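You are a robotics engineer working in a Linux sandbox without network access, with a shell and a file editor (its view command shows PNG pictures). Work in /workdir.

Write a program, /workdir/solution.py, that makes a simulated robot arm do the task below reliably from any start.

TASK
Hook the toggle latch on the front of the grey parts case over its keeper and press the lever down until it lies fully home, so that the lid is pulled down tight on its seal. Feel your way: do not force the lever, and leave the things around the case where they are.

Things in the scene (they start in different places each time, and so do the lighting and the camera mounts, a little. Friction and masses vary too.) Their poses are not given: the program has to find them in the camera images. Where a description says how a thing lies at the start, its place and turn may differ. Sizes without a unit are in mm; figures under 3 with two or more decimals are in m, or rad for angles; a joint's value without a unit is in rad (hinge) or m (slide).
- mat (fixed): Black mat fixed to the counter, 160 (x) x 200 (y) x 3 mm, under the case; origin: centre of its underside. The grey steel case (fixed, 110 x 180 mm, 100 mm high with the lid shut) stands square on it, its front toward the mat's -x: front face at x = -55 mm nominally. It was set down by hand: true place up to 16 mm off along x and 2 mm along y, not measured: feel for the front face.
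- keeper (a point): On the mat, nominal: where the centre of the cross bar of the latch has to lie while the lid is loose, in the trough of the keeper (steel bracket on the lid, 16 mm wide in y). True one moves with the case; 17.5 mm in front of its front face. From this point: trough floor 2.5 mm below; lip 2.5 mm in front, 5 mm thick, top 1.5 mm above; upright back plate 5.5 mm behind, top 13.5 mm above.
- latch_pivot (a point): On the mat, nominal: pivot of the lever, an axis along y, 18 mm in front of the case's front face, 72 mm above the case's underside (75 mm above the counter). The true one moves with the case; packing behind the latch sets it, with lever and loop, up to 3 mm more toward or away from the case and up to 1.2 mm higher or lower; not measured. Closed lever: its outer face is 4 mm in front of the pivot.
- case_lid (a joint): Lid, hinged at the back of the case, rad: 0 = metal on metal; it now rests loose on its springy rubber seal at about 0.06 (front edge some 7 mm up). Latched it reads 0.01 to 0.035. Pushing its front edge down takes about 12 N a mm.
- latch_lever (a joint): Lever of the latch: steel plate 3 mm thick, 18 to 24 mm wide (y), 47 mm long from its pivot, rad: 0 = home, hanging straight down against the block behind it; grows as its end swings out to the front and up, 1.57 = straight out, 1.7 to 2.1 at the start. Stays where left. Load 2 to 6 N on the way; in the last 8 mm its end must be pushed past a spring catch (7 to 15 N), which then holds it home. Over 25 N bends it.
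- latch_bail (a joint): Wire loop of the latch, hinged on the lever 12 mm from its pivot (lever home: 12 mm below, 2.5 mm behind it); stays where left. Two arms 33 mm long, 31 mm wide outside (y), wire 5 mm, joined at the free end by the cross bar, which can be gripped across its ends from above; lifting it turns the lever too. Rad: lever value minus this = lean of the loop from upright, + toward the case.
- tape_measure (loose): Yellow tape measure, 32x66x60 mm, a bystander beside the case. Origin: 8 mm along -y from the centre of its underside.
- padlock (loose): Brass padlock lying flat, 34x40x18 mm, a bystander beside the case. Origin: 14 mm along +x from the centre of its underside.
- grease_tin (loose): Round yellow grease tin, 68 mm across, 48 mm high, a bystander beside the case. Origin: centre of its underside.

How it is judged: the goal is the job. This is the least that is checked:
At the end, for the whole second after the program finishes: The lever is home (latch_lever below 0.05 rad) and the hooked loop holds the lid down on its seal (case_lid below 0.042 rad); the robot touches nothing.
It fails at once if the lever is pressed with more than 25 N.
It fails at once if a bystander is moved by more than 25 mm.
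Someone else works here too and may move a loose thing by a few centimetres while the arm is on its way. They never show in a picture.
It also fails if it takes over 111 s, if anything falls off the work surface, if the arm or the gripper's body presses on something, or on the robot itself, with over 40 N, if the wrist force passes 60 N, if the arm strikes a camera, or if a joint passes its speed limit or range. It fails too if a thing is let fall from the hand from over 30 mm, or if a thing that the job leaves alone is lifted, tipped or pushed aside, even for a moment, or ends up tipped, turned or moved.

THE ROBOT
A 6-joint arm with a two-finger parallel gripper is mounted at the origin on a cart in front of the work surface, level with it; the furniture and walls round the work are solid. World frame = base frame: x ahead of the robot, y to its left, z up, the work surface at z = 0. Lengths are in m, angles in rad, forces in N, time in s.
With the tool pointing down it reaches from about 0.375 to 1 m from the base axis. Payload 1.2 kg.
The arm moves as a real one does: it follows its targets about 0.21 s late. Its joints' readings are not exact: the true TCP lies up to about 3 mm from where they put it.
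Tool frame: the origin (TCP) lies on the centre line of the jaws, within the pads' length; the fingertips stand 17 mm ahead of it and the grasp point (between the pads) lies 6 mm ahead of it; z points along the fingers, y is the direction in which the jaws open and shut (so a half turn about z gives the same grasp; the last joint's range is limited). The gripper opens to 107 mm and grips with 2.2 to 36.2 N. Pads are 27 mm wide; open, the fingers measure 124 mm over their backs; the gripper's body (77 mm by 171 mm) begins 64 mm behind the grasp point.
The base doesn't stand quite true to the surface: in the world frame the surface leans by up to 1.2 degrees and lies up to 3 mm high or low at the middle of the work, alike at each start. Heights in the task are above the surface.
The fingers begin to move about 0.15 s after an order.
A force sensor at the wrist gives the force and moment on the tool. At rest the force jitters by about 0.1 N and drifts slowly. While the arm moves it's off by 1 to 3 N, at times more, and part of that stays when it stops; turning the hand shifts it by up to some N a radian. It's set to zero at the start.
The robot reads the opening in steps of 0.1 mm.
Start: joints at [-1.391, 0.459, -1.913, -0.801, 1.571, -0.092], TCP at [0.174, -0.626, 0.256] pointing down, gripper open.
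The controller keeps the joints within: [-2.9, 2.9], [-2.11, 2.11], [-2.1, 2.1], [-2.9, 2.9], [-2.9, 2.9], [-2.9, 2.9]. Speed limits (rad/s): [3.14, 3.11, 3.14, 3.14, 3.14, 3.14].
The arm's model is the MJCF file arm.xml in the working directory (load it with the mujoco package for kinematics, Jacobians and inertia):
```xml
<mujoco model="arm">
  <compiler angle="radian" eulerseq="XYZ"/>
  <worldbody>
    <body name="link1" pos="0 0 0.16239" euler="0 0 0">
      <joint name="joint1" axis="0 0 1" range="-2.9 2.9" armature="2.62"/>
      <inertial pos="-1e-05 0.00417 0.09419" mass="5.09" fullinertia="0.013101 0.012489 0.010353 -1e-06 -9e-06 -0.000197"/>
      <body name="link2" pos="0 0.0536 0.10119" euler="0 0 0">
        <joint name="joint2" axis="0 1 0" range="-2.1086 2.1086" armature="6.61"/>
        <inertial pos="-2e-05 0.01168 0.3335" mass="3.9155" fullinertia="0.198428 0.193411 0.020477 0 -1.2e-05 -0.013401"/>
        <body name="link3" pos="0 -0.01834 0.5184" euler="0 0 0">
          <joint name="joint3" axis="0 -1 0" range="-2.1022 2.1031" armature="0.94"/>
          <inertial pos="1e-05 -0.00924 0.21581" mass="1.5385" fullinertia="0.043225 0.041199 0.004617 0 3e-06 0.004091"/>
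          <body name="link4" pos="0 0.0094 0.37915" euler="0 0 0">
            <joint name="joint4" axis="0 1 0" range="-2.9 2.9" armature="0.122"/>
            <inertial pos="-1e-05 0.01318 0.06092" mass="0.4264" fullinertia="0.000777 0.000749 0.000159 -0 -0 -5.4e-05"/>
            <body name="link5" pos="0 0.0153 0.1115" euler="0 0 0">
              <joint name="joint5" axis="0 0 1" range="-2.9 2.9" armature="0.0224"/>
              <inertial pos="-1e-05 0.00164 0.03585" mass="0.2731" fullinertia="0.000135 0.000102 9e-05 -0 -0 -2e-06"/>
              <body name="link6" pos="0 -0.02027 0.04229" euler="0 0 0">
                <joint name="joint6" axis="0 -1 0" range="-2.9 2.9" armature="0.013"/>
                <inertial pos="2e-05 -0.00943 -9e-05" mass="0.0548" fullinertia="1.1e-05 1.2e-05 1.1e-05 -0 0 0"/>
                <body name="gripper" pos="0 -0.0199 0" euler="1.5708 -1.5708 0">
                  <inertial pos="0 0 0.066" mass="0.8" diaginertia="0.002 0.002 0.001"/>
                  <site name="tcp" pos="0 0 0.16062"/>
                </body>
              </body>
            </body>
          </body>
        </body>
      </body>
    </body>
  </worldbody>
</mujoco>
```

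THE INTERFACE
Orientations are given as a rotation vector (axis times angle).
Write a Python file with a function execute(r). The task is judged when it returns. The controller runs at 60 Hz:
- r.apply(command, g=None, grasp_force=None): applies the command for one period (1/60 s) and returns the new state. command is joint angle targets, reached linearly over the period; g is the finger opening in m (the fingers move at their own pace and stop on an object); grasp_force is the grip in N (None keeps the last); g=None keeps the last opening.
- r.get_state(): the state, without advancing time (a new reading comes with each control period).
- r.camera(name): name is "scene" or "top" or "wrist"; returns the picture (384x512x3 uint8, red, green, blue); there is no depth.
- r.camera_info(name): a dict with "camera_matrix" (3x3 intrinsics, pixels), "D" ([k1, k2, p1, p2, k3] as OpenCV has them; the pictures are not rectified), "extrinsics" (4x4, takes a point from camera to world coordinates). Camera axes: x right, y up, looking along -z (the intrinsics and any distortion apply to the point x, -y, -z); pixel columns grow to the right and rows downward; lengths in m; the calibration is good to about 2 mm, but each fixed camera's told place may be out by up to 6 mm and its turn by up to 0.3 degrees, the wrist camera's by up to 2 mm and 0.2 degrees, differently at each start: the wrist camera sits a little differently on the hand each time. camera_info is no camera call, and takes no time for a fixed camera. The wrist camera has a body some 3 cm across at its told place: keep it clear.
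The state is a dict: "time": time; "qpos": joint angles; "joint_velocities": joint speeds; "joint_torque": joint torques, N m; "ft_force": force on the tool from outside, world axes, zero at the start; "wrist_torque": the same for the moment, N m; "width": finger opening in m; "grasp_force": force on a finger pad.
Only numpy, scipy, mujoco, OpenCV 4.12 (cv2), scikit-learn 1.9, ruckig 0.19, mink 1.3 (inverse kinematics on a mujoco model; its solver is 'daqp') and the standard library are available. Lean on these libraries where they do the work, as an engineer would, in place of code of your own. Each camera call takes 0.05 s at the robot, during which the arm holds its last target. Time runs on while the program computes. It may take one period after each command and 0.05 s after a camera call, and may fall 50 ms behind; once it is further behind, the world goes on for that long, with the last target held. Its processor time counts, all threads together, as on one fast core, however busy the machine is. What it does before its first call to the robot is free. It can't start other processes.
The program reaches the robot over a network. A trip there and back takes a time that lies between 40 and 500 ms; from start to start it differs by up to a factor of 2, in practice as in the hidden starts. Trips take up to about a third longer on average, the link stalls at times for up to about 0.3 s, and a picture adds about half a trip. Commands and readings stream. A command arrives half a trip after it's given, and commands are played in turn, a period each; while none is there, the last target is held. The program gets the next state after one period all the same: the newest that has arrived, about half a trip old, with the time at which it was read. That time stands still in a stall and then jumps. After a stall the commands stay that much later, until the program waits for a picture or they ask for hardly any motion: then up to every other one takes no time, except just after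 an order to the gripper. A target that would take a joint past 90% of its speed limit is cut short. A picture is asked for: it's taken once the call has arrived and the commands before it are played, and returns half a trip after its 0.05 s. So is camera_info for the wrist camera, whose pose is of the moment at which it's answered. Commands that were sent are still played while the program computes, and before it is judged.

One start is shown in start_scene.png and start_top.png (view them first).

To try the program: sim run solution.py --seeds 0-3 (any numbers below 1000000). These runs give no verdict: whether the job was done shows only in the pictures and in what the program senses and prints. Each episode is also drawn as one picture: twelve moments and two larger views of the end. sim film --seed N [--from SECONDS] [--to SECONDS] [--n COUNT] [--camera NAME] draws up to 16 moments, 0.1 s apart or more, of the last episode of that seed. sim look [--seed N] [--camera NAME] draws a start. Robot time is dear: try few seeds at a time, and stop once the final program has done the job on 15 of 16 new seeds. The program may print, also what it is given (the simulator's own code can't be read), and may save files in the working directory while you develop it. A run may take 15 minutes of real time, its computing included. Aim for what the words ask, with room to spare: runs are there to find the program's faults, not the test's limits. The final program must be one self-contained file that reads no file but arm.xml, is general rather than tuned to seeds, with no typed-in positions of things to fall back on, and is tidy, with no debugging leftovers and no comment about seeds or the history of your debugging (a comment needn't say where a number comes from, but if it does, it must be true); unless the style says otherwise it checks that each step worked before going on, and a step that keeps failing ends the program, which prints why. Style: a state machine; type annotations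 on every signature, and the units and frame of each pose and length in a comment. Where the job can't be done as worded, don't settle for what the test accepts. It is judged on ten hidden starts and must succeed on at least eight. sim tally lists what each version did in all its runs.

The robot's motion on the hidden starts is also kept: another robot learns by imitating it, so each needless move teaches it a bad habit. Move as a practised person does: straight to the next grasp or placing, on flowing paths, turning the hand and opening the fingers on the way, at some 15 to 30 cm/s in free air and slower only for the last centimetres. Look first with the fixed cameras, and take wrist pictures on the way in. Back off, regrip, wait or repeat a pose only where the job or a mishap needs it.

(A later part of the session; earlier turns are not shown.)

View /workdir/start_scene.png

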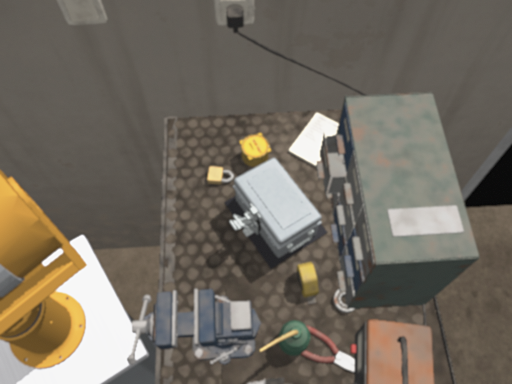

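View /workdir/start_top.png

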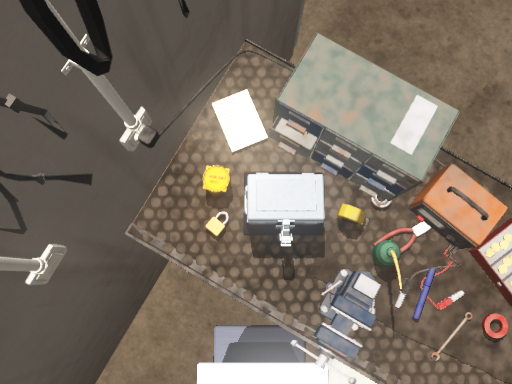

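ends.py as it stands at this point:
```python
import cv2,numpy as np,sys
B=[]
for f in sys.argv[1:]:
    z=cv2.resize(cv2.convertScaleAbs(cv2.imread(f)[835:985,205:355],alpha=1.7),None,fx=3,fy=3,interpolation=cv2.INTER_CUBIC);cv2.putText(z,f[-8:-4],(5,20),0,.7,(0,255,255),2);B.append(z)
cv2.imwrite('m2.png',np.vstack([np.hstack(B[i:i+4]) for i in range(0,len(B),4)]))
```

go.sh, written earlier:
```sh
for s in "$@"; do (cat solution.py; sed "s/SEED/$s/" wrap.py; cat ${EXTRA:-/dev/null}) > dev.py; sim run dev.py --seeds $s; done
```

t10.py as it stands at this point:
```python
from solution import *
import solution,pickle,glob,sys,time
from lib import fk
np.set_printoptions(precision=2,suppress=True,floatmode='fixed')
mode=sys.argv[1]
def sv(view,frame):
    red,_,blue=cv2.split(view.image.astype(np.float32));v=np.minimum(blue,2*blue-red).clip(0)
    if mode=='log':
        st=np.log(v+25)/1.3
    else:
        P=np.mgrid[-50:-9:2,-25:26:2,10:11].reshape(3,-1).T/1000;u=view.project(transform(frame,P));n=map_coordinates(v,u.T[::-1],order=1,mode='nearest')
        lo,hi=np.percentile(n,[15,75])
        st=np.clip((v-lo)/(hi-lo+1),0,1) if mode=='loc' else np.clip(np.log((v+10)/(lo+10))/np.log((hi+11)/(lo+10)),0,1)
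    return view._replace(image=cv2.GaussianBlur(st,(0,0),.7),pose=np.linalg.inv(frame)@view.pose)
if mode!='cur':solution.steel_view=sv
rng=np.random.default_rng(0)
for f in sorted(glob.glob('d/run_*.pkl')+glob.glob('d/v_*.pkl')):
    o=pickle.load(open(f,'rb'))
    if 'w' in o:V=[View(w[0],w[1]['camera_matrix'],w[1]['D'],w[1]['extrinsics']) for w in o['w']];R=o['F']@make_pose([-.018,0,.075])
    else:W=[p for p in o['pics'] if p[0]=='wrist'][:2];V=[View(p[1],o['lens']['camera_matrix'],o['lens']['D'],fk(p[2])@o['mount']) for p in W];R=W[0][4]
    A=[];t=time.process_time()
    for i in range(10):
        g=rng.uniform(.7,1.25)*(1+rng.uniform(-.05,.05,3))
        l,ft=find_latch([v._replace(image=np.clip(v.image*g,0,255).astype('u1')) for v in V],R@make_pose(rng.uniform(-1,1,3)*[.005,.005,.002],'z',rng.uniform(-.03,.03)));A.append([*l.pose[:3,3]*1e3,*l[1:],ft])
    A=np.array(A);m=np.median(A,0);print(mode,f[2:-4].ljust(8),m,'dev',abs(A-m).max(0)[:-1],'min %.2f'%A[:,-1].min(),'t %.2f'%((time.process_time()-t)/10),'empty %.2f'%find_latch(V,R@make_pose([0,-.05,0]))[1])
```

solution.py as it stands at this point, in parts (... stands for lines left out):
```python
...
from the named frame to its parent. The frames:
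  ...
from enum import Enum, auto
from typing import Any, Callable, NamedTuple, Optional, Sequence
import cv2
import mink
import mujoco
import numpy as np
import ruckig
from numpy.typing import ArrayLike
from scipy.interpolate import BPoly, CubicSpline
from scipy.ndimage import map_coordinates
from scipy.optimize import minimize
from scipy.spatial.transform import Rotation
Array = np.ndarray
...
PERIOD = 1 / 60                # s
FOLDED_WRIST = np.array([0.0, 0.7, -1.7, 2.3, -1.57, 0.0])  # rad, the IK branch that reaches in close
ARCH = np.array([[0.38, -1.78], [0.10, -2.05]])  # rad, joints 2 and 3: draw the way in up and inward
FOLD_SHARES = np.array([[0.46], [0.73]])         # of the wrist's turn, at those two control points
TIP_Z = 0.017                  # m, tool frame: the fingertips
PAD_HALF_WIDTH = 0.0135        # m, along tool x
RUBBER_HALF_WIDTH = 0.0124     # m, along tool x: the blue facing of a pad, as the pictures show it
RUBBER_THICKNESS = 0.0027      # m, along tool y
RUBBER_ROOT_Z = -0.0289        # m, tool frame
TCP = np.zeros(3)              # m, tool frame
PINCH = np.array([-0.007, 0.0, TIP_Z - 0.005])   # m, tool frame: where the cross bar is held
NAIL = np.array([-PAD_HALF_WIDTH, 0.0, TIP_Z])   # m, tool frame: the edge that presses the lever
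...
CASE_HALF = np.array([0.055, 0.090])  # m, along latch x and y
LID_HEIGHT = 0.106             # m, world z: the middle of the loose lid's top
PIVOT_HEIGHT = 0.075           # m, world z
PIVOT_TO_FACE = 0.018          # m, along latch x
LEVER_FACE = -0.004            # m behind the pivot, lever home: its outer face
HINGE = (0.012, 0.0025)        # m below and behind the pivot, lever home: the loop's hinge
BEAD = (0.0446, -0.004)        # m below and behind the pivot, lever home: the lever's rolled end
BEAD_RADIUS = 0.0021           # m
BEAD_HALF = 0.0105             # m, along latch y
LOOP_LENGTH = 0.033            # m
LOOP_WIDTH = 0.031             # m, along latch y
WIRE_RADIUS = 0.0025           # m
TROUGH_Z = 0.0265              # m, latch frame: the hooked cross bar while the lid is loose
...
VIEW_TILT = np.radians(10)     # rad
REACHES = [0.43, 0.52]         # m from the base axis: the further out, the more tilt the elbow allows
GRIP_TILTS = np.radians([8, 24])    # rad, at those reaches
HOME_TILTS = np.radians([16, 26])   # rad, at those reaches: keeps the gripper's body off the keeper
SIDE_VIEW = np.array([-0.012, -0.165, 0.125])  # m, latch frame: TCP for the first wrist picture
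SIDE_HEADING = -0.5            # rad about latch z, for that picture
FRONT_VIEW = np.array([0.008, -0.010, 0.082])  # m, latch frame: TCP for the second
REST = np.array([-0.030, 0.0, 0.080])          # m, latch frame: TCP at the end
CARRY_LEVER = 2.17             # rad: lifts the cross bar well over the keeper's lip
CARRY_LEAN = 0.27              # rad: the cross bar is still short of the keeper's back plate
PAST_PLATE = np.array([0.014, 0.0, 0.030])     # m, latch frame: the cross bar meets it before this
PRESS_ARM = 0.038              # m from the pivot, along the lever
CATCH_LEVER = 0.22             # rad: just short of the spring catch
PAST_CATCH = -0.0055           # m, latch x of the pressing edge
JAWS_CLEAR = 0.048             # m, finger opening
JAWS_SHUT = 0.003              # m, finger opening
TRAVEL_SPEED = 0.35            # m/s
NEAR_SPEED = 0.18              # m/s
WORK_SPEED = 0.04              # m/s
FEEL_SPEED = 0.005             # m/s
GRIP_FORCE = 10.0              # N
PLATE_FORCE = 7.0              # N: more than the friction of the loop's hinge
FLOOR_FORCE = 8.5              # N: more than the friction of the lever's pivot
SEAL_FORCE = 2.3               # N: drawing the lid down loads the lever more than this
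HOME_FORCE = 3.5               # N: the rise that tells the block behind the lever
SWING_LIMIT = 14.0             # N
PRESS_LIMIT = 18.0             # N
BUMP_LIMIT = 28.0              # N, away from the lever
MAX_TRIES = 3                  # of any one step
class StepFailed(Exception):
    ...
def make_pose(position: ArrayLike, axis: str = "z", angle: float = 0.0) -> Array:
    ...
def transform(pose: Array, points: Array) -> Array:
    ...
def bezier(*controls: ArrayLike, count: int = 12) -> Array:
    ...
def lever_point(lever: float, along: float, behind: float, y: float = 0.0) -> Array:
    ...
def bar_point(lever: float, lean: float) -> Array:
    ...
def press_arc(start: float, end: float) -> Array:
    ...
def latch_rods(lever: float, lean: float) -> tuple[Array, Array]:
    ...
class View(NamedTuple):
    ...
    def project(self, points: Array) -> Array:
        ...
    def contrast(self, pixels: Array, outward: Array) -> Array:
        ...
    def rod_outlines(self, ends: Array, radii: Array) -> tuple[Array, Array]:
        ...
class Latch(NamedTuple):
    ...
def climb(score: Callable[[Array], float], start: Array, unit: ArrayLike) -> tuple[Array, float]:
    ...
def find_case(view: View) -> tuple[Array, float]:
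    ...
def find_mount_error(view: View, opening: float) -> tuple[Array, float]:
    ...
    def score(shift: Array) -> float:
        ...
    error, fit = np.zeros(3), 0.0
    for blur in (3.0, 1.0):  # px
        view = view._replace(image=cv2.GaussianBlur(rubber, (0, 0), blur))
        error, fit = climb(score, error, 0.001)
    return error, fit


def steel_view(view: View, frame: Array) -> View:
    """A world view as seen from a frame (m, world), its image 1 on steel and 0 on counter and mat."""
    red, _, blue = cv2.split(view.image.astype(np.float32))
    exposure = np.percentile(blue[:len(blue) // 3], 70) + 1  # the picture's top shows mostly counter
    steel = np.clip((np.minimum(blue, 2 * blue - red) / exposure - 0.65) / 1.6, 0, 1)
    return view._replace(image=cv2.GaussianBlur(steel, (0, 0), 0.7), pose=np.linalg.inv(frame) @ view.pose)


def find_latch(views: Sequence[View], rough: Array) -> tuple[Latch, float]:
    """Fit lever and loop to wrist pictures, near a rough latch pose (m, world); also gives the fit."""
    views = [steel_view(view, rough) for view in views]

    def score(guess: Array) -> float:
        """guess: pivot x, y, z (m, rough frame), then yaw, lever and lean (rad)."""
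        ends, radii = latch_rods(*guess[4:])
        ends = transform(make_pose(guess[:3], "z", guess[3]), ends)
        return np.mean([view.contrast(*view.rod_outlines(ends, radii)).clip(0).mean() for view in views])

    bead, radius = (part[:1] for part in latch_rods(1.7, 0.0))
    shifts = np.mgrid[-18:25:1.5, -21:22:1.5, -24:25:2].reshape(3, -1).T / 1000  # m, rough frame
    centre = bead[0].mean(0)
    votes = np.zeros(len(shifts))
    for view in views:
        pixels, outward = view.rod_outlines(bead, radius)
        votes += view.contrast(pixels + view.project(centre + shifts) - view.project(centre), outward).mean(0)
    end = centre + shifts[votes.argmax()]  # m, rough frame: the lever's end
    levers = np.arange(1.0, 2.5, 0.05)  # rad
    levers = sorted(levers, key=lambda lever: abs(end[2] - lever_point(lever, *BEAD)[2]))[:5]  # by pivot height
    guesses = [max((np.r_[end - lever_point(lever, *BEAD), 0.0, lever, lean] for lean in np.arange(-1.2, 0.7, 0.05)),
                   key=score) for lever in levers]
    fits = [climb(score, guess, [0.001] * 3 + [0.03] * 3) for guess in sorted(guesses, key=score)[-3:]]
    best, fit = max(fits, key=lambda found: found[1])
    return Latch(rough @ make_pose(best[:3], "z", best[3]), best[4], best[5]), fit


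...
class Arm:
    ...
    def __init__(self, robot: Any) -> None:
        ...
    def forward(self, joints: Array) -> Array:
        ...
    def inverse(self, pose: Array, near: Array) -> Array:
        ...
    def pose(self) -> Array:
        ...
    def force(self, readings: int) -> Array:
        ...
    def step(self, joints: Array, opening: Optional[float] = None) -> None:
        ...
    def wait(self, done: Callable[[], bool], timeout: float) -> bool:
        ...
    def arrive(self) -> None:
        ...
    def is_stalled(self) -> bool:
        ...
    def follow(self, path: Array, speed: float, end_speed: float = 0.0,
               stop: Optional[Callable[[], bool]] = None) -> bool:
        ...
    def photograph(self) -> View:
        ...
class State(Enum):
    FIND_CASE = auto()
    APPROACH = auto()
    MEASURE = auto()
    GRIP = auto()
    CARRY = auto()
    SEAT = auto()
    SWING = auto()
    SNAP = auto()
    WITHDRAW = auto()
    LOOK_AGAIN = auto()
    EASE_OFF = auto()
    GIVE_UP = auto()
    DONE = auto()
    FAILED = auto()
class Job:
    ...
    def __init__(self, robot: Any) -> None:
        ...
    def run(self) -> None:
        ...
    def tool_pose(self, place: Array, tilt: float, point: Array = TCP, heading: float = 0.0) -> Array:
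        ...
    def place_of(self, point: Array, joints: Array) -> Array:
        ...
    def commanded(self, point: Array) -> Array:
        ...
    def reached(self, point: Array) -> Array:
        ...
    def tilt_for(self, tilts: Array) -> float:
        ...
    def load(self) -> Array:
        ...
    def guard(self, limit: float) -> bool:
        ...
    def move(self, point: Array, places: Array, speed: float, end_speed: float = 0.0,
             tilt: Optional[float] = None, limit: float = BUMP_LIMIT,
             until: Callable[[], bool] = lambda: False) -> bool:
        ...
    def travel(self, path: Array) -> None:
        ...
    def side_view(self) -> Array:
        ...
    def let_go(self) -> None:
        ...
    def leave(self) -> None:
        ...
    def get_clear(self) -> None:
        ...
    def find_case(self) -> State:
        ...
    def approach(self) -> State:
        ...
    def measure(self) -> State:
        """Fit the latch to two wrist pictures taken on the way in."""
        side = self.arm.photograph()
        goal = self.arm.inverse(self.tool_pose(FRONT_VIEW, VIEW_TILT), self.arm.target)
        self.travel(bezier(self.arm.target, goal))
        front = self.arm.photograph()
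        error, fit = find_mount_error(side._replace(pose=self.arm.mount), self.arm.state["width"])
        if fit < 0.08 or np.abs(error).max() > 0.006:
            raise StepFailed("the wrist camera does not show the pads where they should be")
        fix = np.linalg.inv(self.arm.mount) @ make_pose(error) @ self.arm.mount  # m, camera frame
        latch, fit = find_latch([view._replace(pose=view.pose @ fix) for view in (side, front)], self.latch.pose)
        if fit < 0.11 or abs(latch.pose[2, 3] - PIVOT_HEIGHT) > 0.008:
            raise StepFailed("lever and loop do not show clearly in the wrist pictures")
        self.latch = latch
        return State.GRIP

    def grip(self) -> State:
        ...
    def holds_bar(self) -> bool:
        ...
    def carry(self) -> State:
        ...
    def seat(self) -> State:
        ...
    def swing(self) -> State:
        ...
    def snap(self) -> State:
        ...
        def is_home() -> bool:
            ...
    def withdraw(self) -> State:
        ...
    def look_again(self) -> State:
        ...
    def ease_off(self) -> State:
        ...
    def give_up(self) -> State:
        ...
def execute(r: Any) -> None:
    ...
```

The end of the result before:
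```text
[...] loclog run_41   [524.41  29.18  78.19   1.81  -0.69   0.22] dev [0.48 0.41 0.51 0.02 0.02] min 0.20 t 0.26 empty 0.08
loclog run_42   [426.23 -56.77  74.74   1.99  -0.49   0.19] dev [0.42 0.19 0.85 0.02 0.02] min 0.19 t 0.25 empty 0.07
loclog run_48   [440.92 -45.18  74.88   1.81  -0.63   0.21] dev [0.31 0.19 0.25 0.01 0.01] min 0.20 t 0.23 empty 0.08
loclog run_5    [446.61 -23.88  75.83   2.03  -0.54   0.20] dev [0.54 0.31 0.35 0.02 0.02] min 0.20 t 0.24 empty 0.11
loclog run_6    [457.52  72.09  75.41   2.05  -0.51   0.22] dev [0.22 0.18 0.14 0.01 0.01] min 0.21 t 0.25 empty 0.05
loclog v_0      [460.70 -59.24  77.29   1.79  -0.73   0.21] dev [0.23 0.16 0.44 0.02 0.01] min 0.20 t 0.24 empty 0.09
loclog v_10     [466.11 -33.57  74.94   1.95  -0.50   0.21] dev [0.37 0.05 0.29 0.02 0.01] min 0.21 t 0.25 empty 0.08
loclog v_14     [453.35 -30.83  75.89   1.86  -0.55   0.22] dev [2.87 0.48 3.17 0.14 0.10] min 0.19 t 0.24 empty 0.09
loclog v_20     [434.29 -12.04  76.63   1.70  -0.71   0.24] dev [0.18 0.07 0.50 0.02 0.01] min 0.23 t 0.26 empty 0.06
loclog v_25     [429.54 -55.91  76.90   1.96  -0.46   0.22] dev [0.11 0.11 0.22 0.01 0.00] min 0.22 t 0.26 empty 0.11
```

```bash
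cd /workdir; python - <<'E'
s=open('solution.py').read()
a=s.index("def steel_view");b=s.index("def find_latch")
s=s[:a]+'''def steel_view(view: View, rough: Array) -> View:
    """A world view moved to a rough latch pose (m, world), its image 1 on steel, 0 on counter and mat."""
    red, _, blue = cv2.split(view.image.astype(np.float32))
    grey = np.minimum(blue, 2 * blue - red).clip(0)
    around_lever = np.mgrid[-50:-9:2, -25:26:2, 10:11].reshape(3, -1).T / 1000  # m, rough frame
    pixels = view.project(transform(rough, around_lever))
    ground, steel = np.percentile(map_coordinates(grey, pixels.T[::-1], order=1, mode="nearest"), [15, 75])
    image = cv2.GaussianBlur(np.clip((grey - ground) / (steel - ground + 1), 0, 1), (0, 0), 0.7)
    return view._replace(image=image, pose=np.linalg.inv(rough) @ view.pose)


'''+s[b:]
a=s.index("    end = centre + shifts[votes");b=s.index("    best, fit = max(fits")
s=s[:a]+'''    guesses = []
    for _ in range(3):
        shift = shifts[votes.argmax()]
        votes[np.linalg.norm(shifts - shift, axis=1) < 0.004] = -np.inf
        end = centre + shift  # m, rough frame: a likely place of the lever's end
        levers = sorted(np.arange(1.0, 2.5, 0.07), key=lambda lever: abs(end[2] - lever_point(lever, *BEAD)[2]))
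        for lever in levers[:3]:  # rad: those that put the pivot nearest its known height
            pivot = end - lever_point(lever, *BEAD)  # m, rough frame
            guesses.append(max((np.r_[pivot, 0.0, lever, lean] for lean in np.arange(-1.1, 0.7, 0.07)), key=score))
    fits = [climb(score, guess, [0.001] * 3 + [0.03] * 3) for guess in sorted(guesses, key=score)[-4:]]
'''+s[b:]
s=s.replace("fit < 0.11 or","fit < 0.15 or")
open('solution.py','w').write(s)
E
sed -i 's/default_rng(0)/default_rng(int(sys.argv[2]))/' t10.py; for m in 0 1 2 3; do OMP_NUM_THREADS=1 OPENBLAS_NUM_THREADS=1 python t10.py cur $m > d/c$m.txt & done; wait; cat d/c[0-3].txt | sort | sed 's/\[.*\] dev/dev/'
```

```text
cur run_0    dev [0.18 0.23 0.37 0.01 0.01] min 0.22 t 0.26 empty 0.12
cur run_0    dev [0.14 0.25 0.25 0.01 0.01] min 0.22 t 0.27 empty 0.12
cur run_0    dev [0.16 0.15 0.44 0.01 0.01] min 0.22 t 0.26 empty 0.12
cur run_0    dev [0.07 0.16 0.28 0.01 0.00] min 0.22 t 0.25 empty 0.12
cur run_1004 dev [0.17 0.16 0.36 0.01 0.01] min 0.20 t 0.26 empty 0.08
cur run_1004 dev [0.27 0.27 0.48 0.02 0.01] min 0.20 t 0.27 empty 0.08
cur run_1004 dev [0.16 0.22 0.28 0.01 0.01] min 0.20 t 0.26 empty 0.08
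cur run_1004 dev [0.16 0.36 0.58 0.02 0.02] min 0.20 t 0.26 empty 0.08
cur run_11   dev [0.40 0.10 0.46 0.02 0.01] min 0.22 t 0.26 empty 0.09
cur run_11   dev [0.42 0.78 1.30 0.02 0.01] min 0.17 t 0.27 empty 0.09
cur run_11   dev [0.33 0.83 1.48 0.02 0.01] min 0.17 t 0.28 empty 0.09
cur run_11   dev [0.57 0.98 1.28 0.03 0.02] min 0.16 t 0.28 empty 0.09
cur run_20   dev [0.33 0.33 0.55 0.03 0.02] min 0.22 t 0.31 empty 0.08
cur run_20   dev [0.72 0.18 1.28 0.06 0.03] min 0.22 t 0.33 empty 0.08
cur run_20   dev [0.42 0.15 0.72 0.03 0.02] min 0.22 t 0.33 empty 0.08
cur run_20   dev [0.51 0.22 0.86 0.04 0.02] min 0.22 t 0.33 empty 0.08
cur run_23   dev [0.19 0.24 0.40 0.01 0.01] min 0.24 t 0.30 empty 0.11
cur run_23   dev [0.21 0.14 0.33 0.01 0.01] min 0.24 t 0.32 empty 0.11
cur run_23   dev [0.19 0.08 0.28 0.01 0.01] min 0.24 t 0.31 empty 0.11
cur run_23   dev [0.18 0.20 0.45 0.01 0.01] min 0.24 t 0.31 empty 0.11
cur run_3    dev [0.25 0.26 0.38 0.01 0.01] min 0.22 t 0.29 empty 0.08
cur run_3    dev [0.50 0.26 0.55 0.03 0.02] min 0.21 t 0.32 empty 0.08
cur run_3    dev [0.21 0.15 0.32 0.01 0.01] min 0.22 t 0.30 empty 0.08
cur run_3    dev [0.25 0.21 0.31 0.01 0.01] min 0.22 t 0.31 empty 0.08
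cur run_31   dev [0.36 0.18 0.53 0.03 0.02] min 0.22 t 0.34 empty 0.08
cur run_31   dev [0.16 0.11 0.33 0.01 0.01] min 0.22 t 0.32 empty 0.08
cur run_31   dev [0.11 0.06 0.40 0.01 0.01] min 0.22 t 0.30 empty 0.08
cur run_31   dev [0.20 0.09 0.45 0.02 0.01] min 0.22 t 0.33 empty 0.08
cur run_41   dev [0.32 0.17 0.38 0.02 0.01] min 0.23 t 0.29 empty 0.08
cur run_41   dev [0.41 0.10 0.54 0.02 0.02] min 0.23 t 0.31 empty 0.08
cur run_41   dev [0.43 0.17 0.51 0.02 0.01] min 0.23 t 0.28 empty 0.08
cur run_41   dev [0.41 0.16 0.48 0.02 0.01] min 0.23 t 0.29 empty 0.08
cur run_42   dev [0.21 0.17 0.23 0.01 0.00] min 0.20 t 0.29 empty 0.08
cur run_42   dev [0.69 0.27 0.78 0.02 0.02] min 0.20 t 0.29 empty 0.08
cur run_42   dev [0.70 0.35 0.85 0.02 0.02] min 0.20 t 0.29 empty 0.08
cur run_42   dev [0.67 0.15 0.64 0.02 0.02] min 0.20 t 0.30 empty 0.08
cur run_48   dev [0.51 0.08 0.85 0.03 0.02] min 0.22 t 0.30 empty 0.09
cur run_48   dev [0.48 0.15 0.46 0.02 0.02] min 0.22 t 0.31 empty 0.09
cur run_48   dev [0.21 0.16 0.23 0.01 0.01] min 0.22 t 0.30 empty 0.09
cur run_48   dev [0.18 0.08 0.29 0.01 0.01] min 0.22 t 0.28 empty 0.09
cur run_5    dev [0.33 0.18 0.22 0.01 0.01] min 0.22 t 0.31 empty 0.12
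cur run_5    dev [0.37 0.33 0.34 0.02 0.02] min 0.22 t 0.29 empty 0.12
cur run_5    dev [0.34 0.25 0.43 0.02 0.02] min 0.22 t 0.31 empty 0.12
cur run_5    dev [0.22 0.12 0.37 0.01 0.01] min 0.22 t 0.29 empty 0.12
cur run_6    dev [0.10 0.08 0.15 0.00 0.00] min 0.23 t 0.33 empty 0.06
cur run_6    dev [0.17 0.09 0.14 0.01 0.01] min 0.23 t 0.30 empty 0.06
cur run_6    dev [0.21 0.10 0.18 0.01 0.01] min 0.23 t 0.30 empty 0.06
cur run_6    dev [0.17 0.12 0.17 0.01 0.01] min 0.23 t 0.29 empty 0.06
cur v_0      dev [0.53 0.50 1.08 0.05 0.03] min 0.22 t 0.30 empty 0.10
cur v_0      dev [0.20 0.11 0.33 0.01 0.01] min 0.22 t 0.28 empty 0.10
cur v_0      dev [0.33 0.21 0.66 0.03 0.02] min 0.21 t 0.28 empty 0.10
cur v_0      dev [0.15 0.15 0.47 0.01 0.01] min 0.21 t 0.28 empty 0.10
cur v_10     dev [0.31 0.11 0.15 0.01 0.01] min 0.23 t 0.27 empty 0.09
cur v_10     dev [0.25 0.12 0.20 0.01 0.01] min 0.22 t 0.26 empty 0.09
cur v_10     dev [0.25 0.09 0.15 0.02 0.01] min 0.23 t 0.27 empty 0.09
cur v_10     dev [0.14 0.17 0.25 0.01 0.00] min 0.23 t 0.26 empty 0.09
cur v_14     dev [0.18 0.05 0.34 0.01 0.01] min 0.23 t 0.29 empty 0.07
cur v_14     dev [0.17 0.15 0.37 0.01 0.01] min 0.22 t 0.28 empty 0.07
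cur v_14     dev [0.40 0.05 0.54 0.02 0.02] min 0.23 t 0.28 empty 0.07
cur v_14     dev [0.50 0.07 0.69 0.03 0.02] min 0.23 t 0.26 empty 0.07
cur v_20     dev [0.07 0.05 0.29 0.01 0.00] min 0.25 t 0.31 empty 0.09
cur v_20     dev [0.13 0.07 0.19 0.01 0.01] min 0.25 t 0.30 empty 0.09
cur v_20     dev [0.07 0.06 0.18 0.01 0.00] min 0.25 t 0.31 empty 0.09
cur v_20     dev [0.05 0.05 0.23 0.00 0.00] min 0.25 t 0.31 empty 0.09
cur v_25     dev [0.14 0.08 0.20 0.01 0.00] min 0.24 t 0.28 empty 0.11
cur v_25     dev [2.01 0.45 1.23 0.08 0.08] min 0.22 t 0.29 empty 0.11
cur v_25     dev [0.11 0.08 0.14 0.01 0.00] min 0.24 t 0.29 empty 0.11
cur v_25     dev [0.11 0.02 0.12 0.01 0.00] min 0.24 t 0.29 empty 0.11
```

```bash
cd /workdir; sed -i 's/fit < 0.15 or/fit < 0.14 or/' solution.py; sim run solution.py --seeds 2000-2007 | grep -v "drawn\|printed"
```

```text
seed 2000: ran (22.01 s, 0.47 s of it while the program computed)
  peaks (forces smoothed over 0.04 s; joint_speed as a share of its limit): {'wrist_N': 15.45, 'joint_speed': 0.5}
    The case is latched.
seed 2001: ran (22.2 s, 0.5 s of it while the program computed)
  peaks (forces smoothed over 0.04 s; joint_speed as a share of its limit): {'wrist_N': 15.98, 'joint_speed': 0.48}
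    The case is latched.
seed 2002: ran (23.47 s, 0.42 s of it while the program computed)
  peaks (forces smoothed over 0.04 s; joint_speed as a share of its limit): {'wrist_N': 15.87, 'joint_speed': 0.48}
    The case is latched.
seed 2003: ran (22.72 s, 0.5 s of it while the program computed)
  peaks (forces smoothed over 0.04 s; joint_speed as a share of its limit): {'wrist_N': 15.38, 'joint_speed': 0.47}
    The case is latched.
seed 2004: ran (22.77 s, 0.45 s of it while the program computed)
  peaks (forces smoothed over 0.04 s; joint_speed as a share of its limit): {'wrist_N': 16.03, 'joint_speed': 0.47}
    The case is latched.
seed 2005: ran (21.31 s, 0.54 s of it while the program computed)
  peaks (forces smoothed over 0.04 s; joint_speed as a share of its limit): {'wrist_N': 14.89, 'joint_speed': 0.52}
    The case is latched.
seed 2006: ran (21.21 s, 0.48 s of it while the program computed)
  peaks (forces smoothed over 0.04 s; joint_speed as a share of its limit): {'wrist_N': 14.92, 'joint_speed': 0.48}
    The case is latched.
seed 2007: ran (22.83 s, 0.55 s of it while the program computed)
  peaks (forces smoothed over 0.04 s; joint_speed as a share of its limit): {'wrist_N': 16.6, 'joint_speed': 0.46}
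    The case is latched.
8 run
```

```bash
cd /workdir; sim run solution.py --seeds 2008-2015 | grep -v "drawn\|printed"; python ends.py pics/film_*_20[01]?.png; sim film --seed 2009 --from 7 --to 21 --n 16 --camera wrist | tee f.txt; cp $(grep -o '/workdir.*png' f.txt) m.png; sim tally
```

View /workdir/m2.png

View /workdir/m.png

```text
seed 2008: ran (24.13 s, 0.45 s of it while the program computed)
  peaks (forces smoothed over 0.04 s; joint_speed as a share of its limit): {'wrist_N': 17.32, 'joint_speed': 0.51}
    The case is latched.
seed 2009: ran (22.1 s, 0.47 s of it while the program computed)
  peaks (forces smoothed over 0.04 s; joint_speed as a share of its limit): {'wrist_N': 15.21, 'joint_speed': 0.51}
    The case is latched.
seed 2010: ran (22.78 s, 0.47 s of it while the program computed)
  peaks (forces smoothed over 0.04 s; joint_speed as a share of its limit): {'wrist_N': 16.81, 'joint_speed': 0.52}
    The case is latched.
seed 2011: ran (22.52 s, 0.45 s of it while the program computed)
  peaks (forces smoothed over 0.04 s; joint_speed as a share of its limit): {'wrist_N': 16.41, 'joint_speed': 0.47}
    The case is latched.
seed 2012: ran (22.0 s, 0.39 s of it while the program computed)
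  peaks (forces smoothed over 0.04 s; joint_speed as a share of its limit): {'wrist_N': 14.7, 'joint_speed': 0.53}
    The case is latched.
seed 2013: ran (23.88 s, 0.44 s of it while the program computed)
  peaks (forces smoothed over 0.04 s; joint_speed as a share of its limit): {'wrist_N': 18.4, 'joint_speed': 0.5}
    The case is latched.
seed 2014: ran (22.12 s, 0.44 s of it while the program computed)
  peaks (forces smoothed over 0.04 s; joint_speed as a share of its limit): {'wrist_N': 15.87, 'joint_speed': 0.47}
    The case is latched.
seed 2015: ran (22.62 s, 0.43 s of it while the program computed)
  peaks (forces smoothed over 0.04 s; joint_speed as a share of its limit): {'wrist_N': 17.54, 'joint_speed': 0.47}
    The case is latched.
8 run
picture: /workdir/pics/part_0_2009.png
versions 1-6: 11 runs
version 7, dev.py: 1 runs, on seeds 20; peak wrist force 20 N, highest fall 0 mm, largest shift of a thing to be left alone 0 mm
version 8, dev.py: 1 runs, on seeds 23; peak wrist force 20 N, highest fall 0 mm, largest shift of a thing to be left alone 0 mm
version 9, dev.py: 1 runs, on seeds 11; peak wrist force 17 N, highest fall 0 mm, largest shift of a thing to be left alone 0 mm
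version 10, dev.py: 1 runs, on seeds 41; peak wrist force 18 N, highest fall 0 mm, largest shift of a thing to be left alone 0 mm
version 11, dev.py: 1 runs, on seeds 48; peak wrist force 17 N, highest fall 0 mm, largest shift of a thing to be left alone 0 mm
version 12, dev.py: 1 runs, on seeds 3; peak wrist force 16 N, highest fall 0 mm, largest shift of a thing to be left alone 0 mm
version 13, dev.py: 1 runs, on seeds 5; peak wrist force 13 N, highest fall 0 mm, largest shift of a thing to be left alone 0 mm
version 14, dev.py: 1 runs, on seeds 5; peak wrist force 17 N, highest fall 0 mm, largest shift of a thing to be left alone 0 mm
version 15, dev.py: 1 runs, on seeds 6; peak wrist force 23 N, highest fall 0 mm, largest shift of a thing to be left alone 0 mm
version 16, solution.py: 8 runs, on seeds 1000-1007; peak wrist force 17 N, highest fall 0 mm, largest shift of a thing to be left alone 0 mm
version 17, dev.py: 1 runs, on seeds 1004; peak wrist force 1 N, highest fall 0 mm, largest shift of a thing to be left alone 0 mm
version 18, solution.py as it stands: 16 runs, on seeds 2000-2015; peak wrist force 18 N, highest fall 0 mm, largest shift of a thing to be left alone 0 mm
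```

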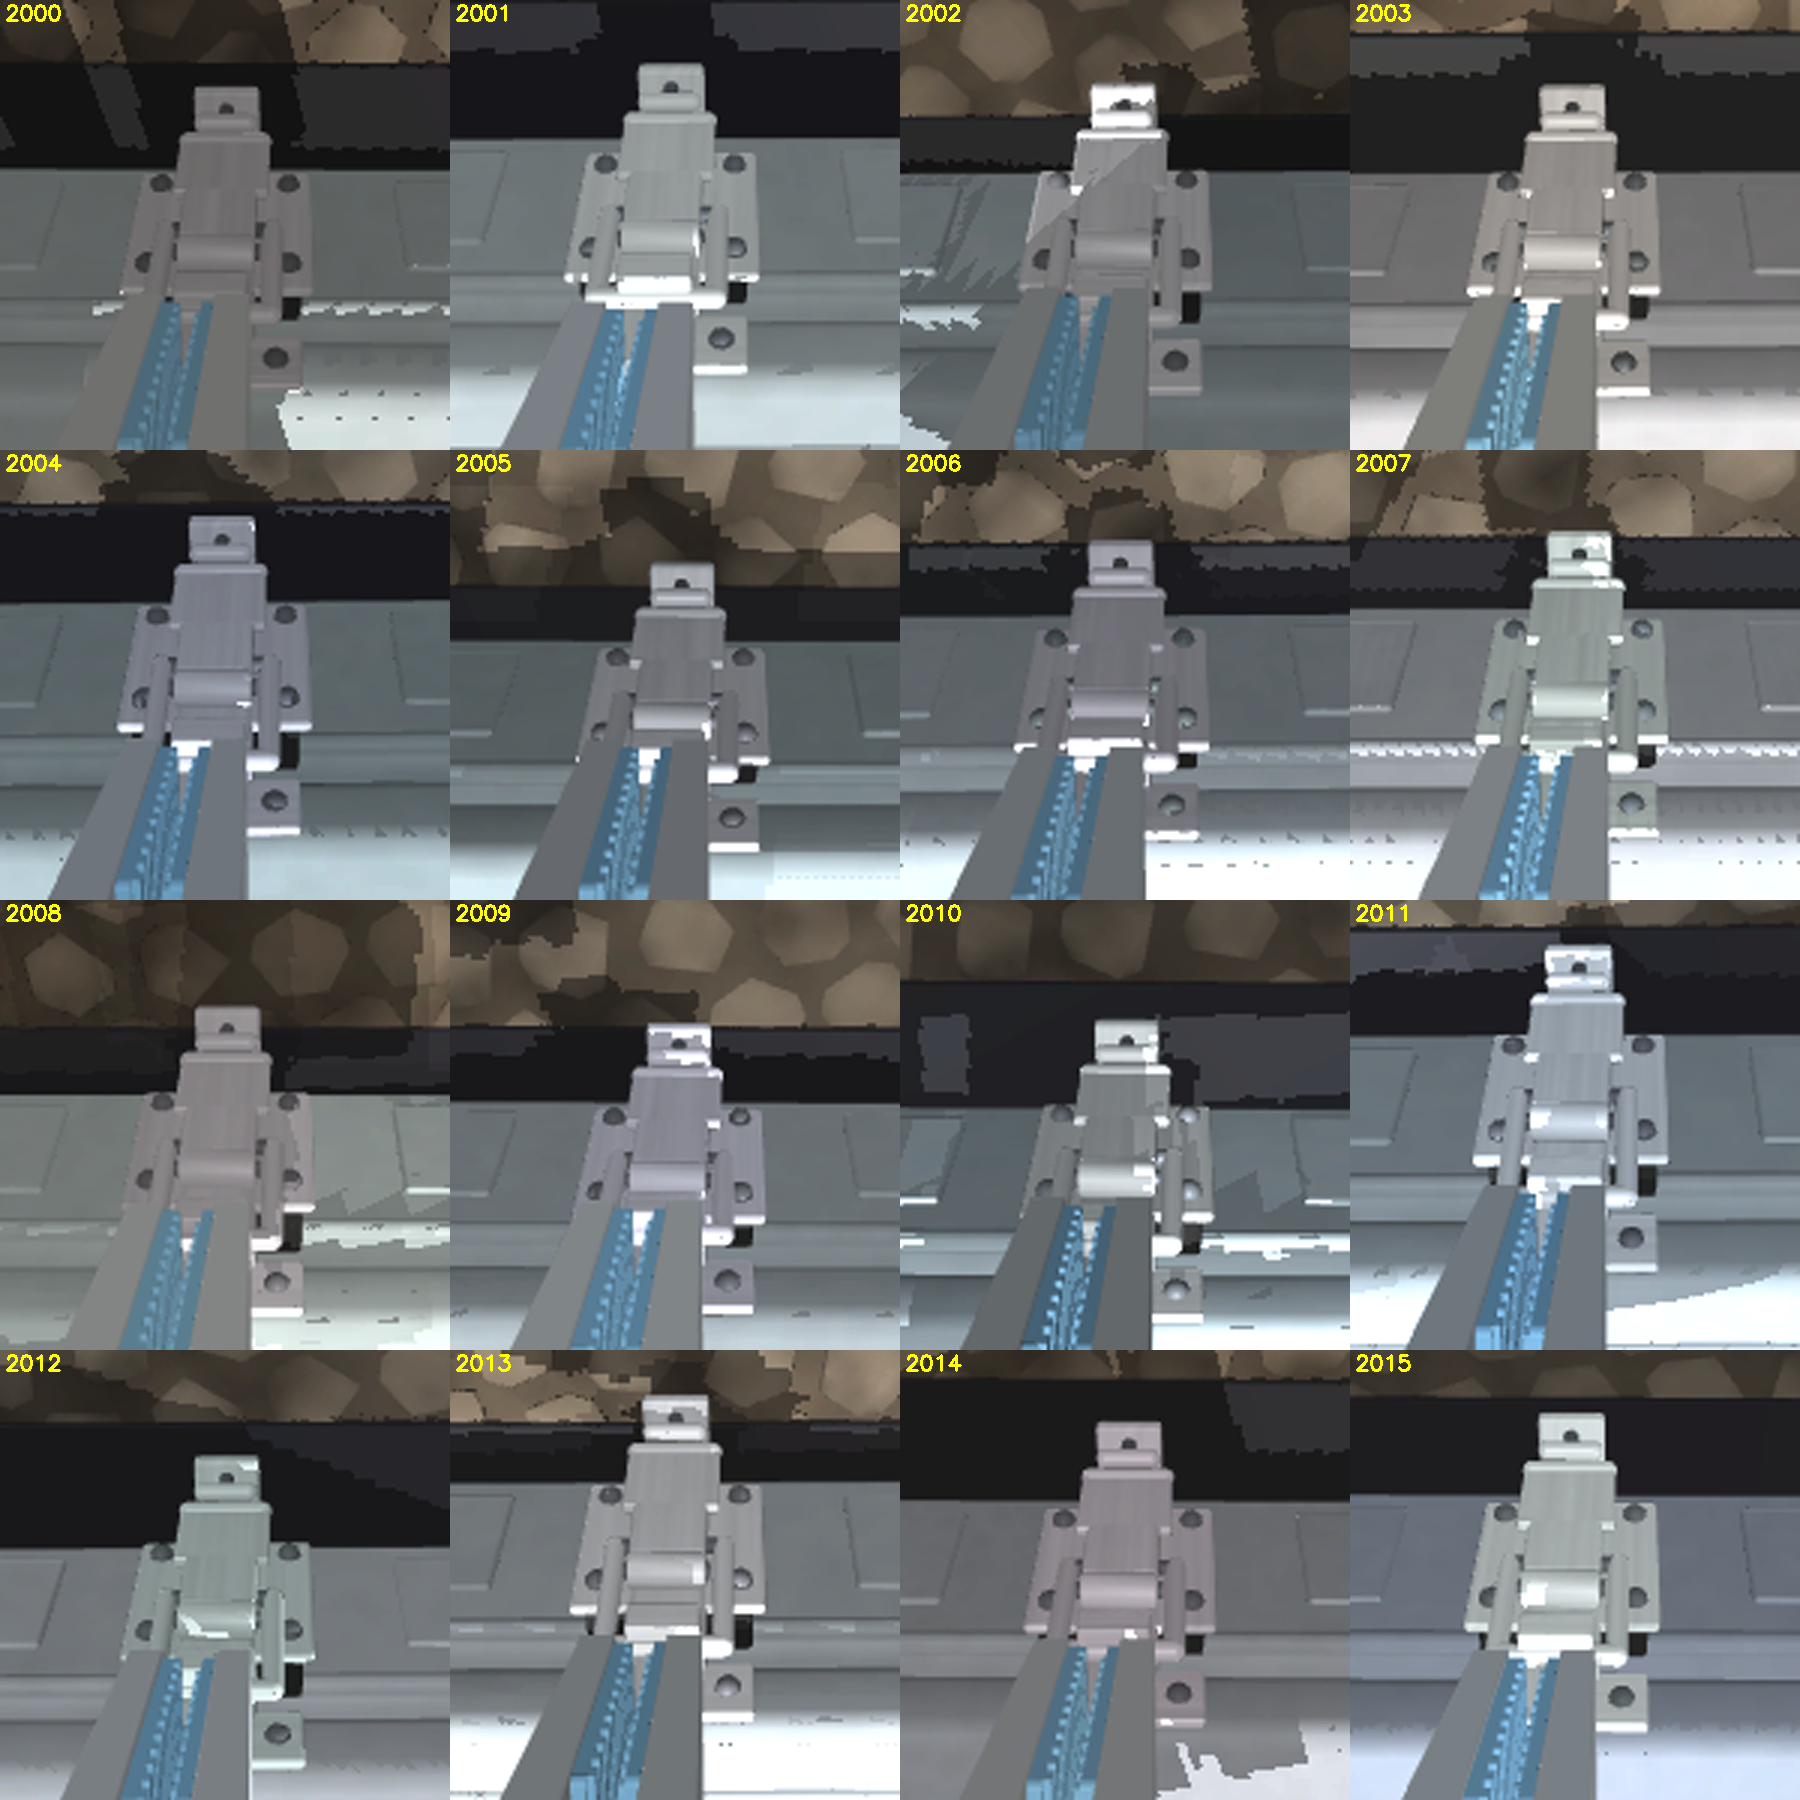

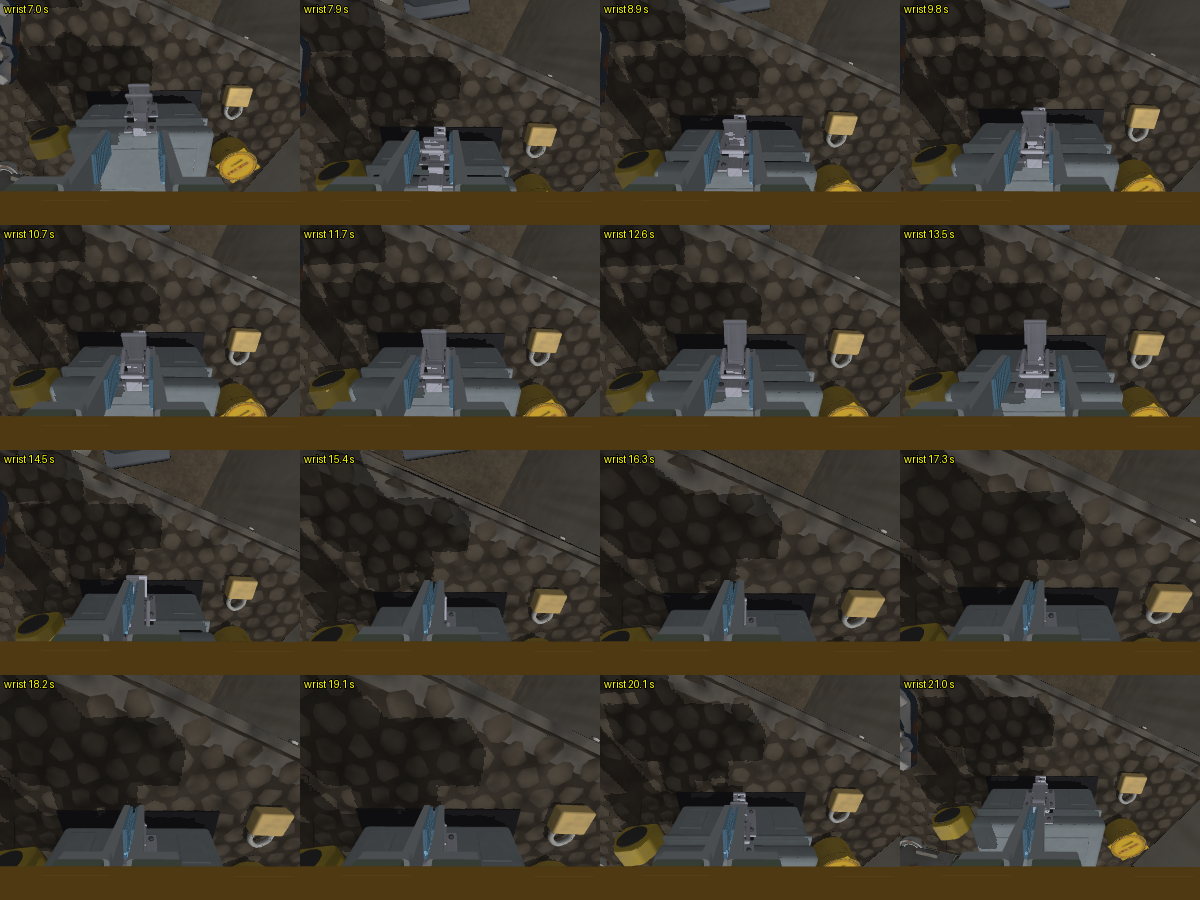

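```bash
cd /workdir; python - <<'E'
import ast
t=ast.parse(open('solution.py').read())
print('unannotated',[f.name for f in ast.walk(t) if isinstance(f,ast.FunctionDef) and (f.returns is None or any(a.annotation is None and a.arg!='self' for a in f.args.args))])
used={n.id for n in ast.walk(t) if isinstance(n,ast.Name) and isinstance(n.ctx,ast.Load)}
print('unused',[n.targets[0].id for n in t.body if isinstance(n,ast.Assign) and n.targets[0].id not in used])
E
rm -rf d __pycache__ t[0-9]*.py f[1-4].py p0.py p1.py p1_body.py k.py v.py lib.py lg.py pv.py pl.py sm.py clr.py clrlib.py opt.py ends.py wrap.py dev.py go.sh f.txt m.png m2.png m3.png; ls
```

```text
unannotated []
unused []
arm.xml
pics
solution.py
start_scene.png
start_top.png
```

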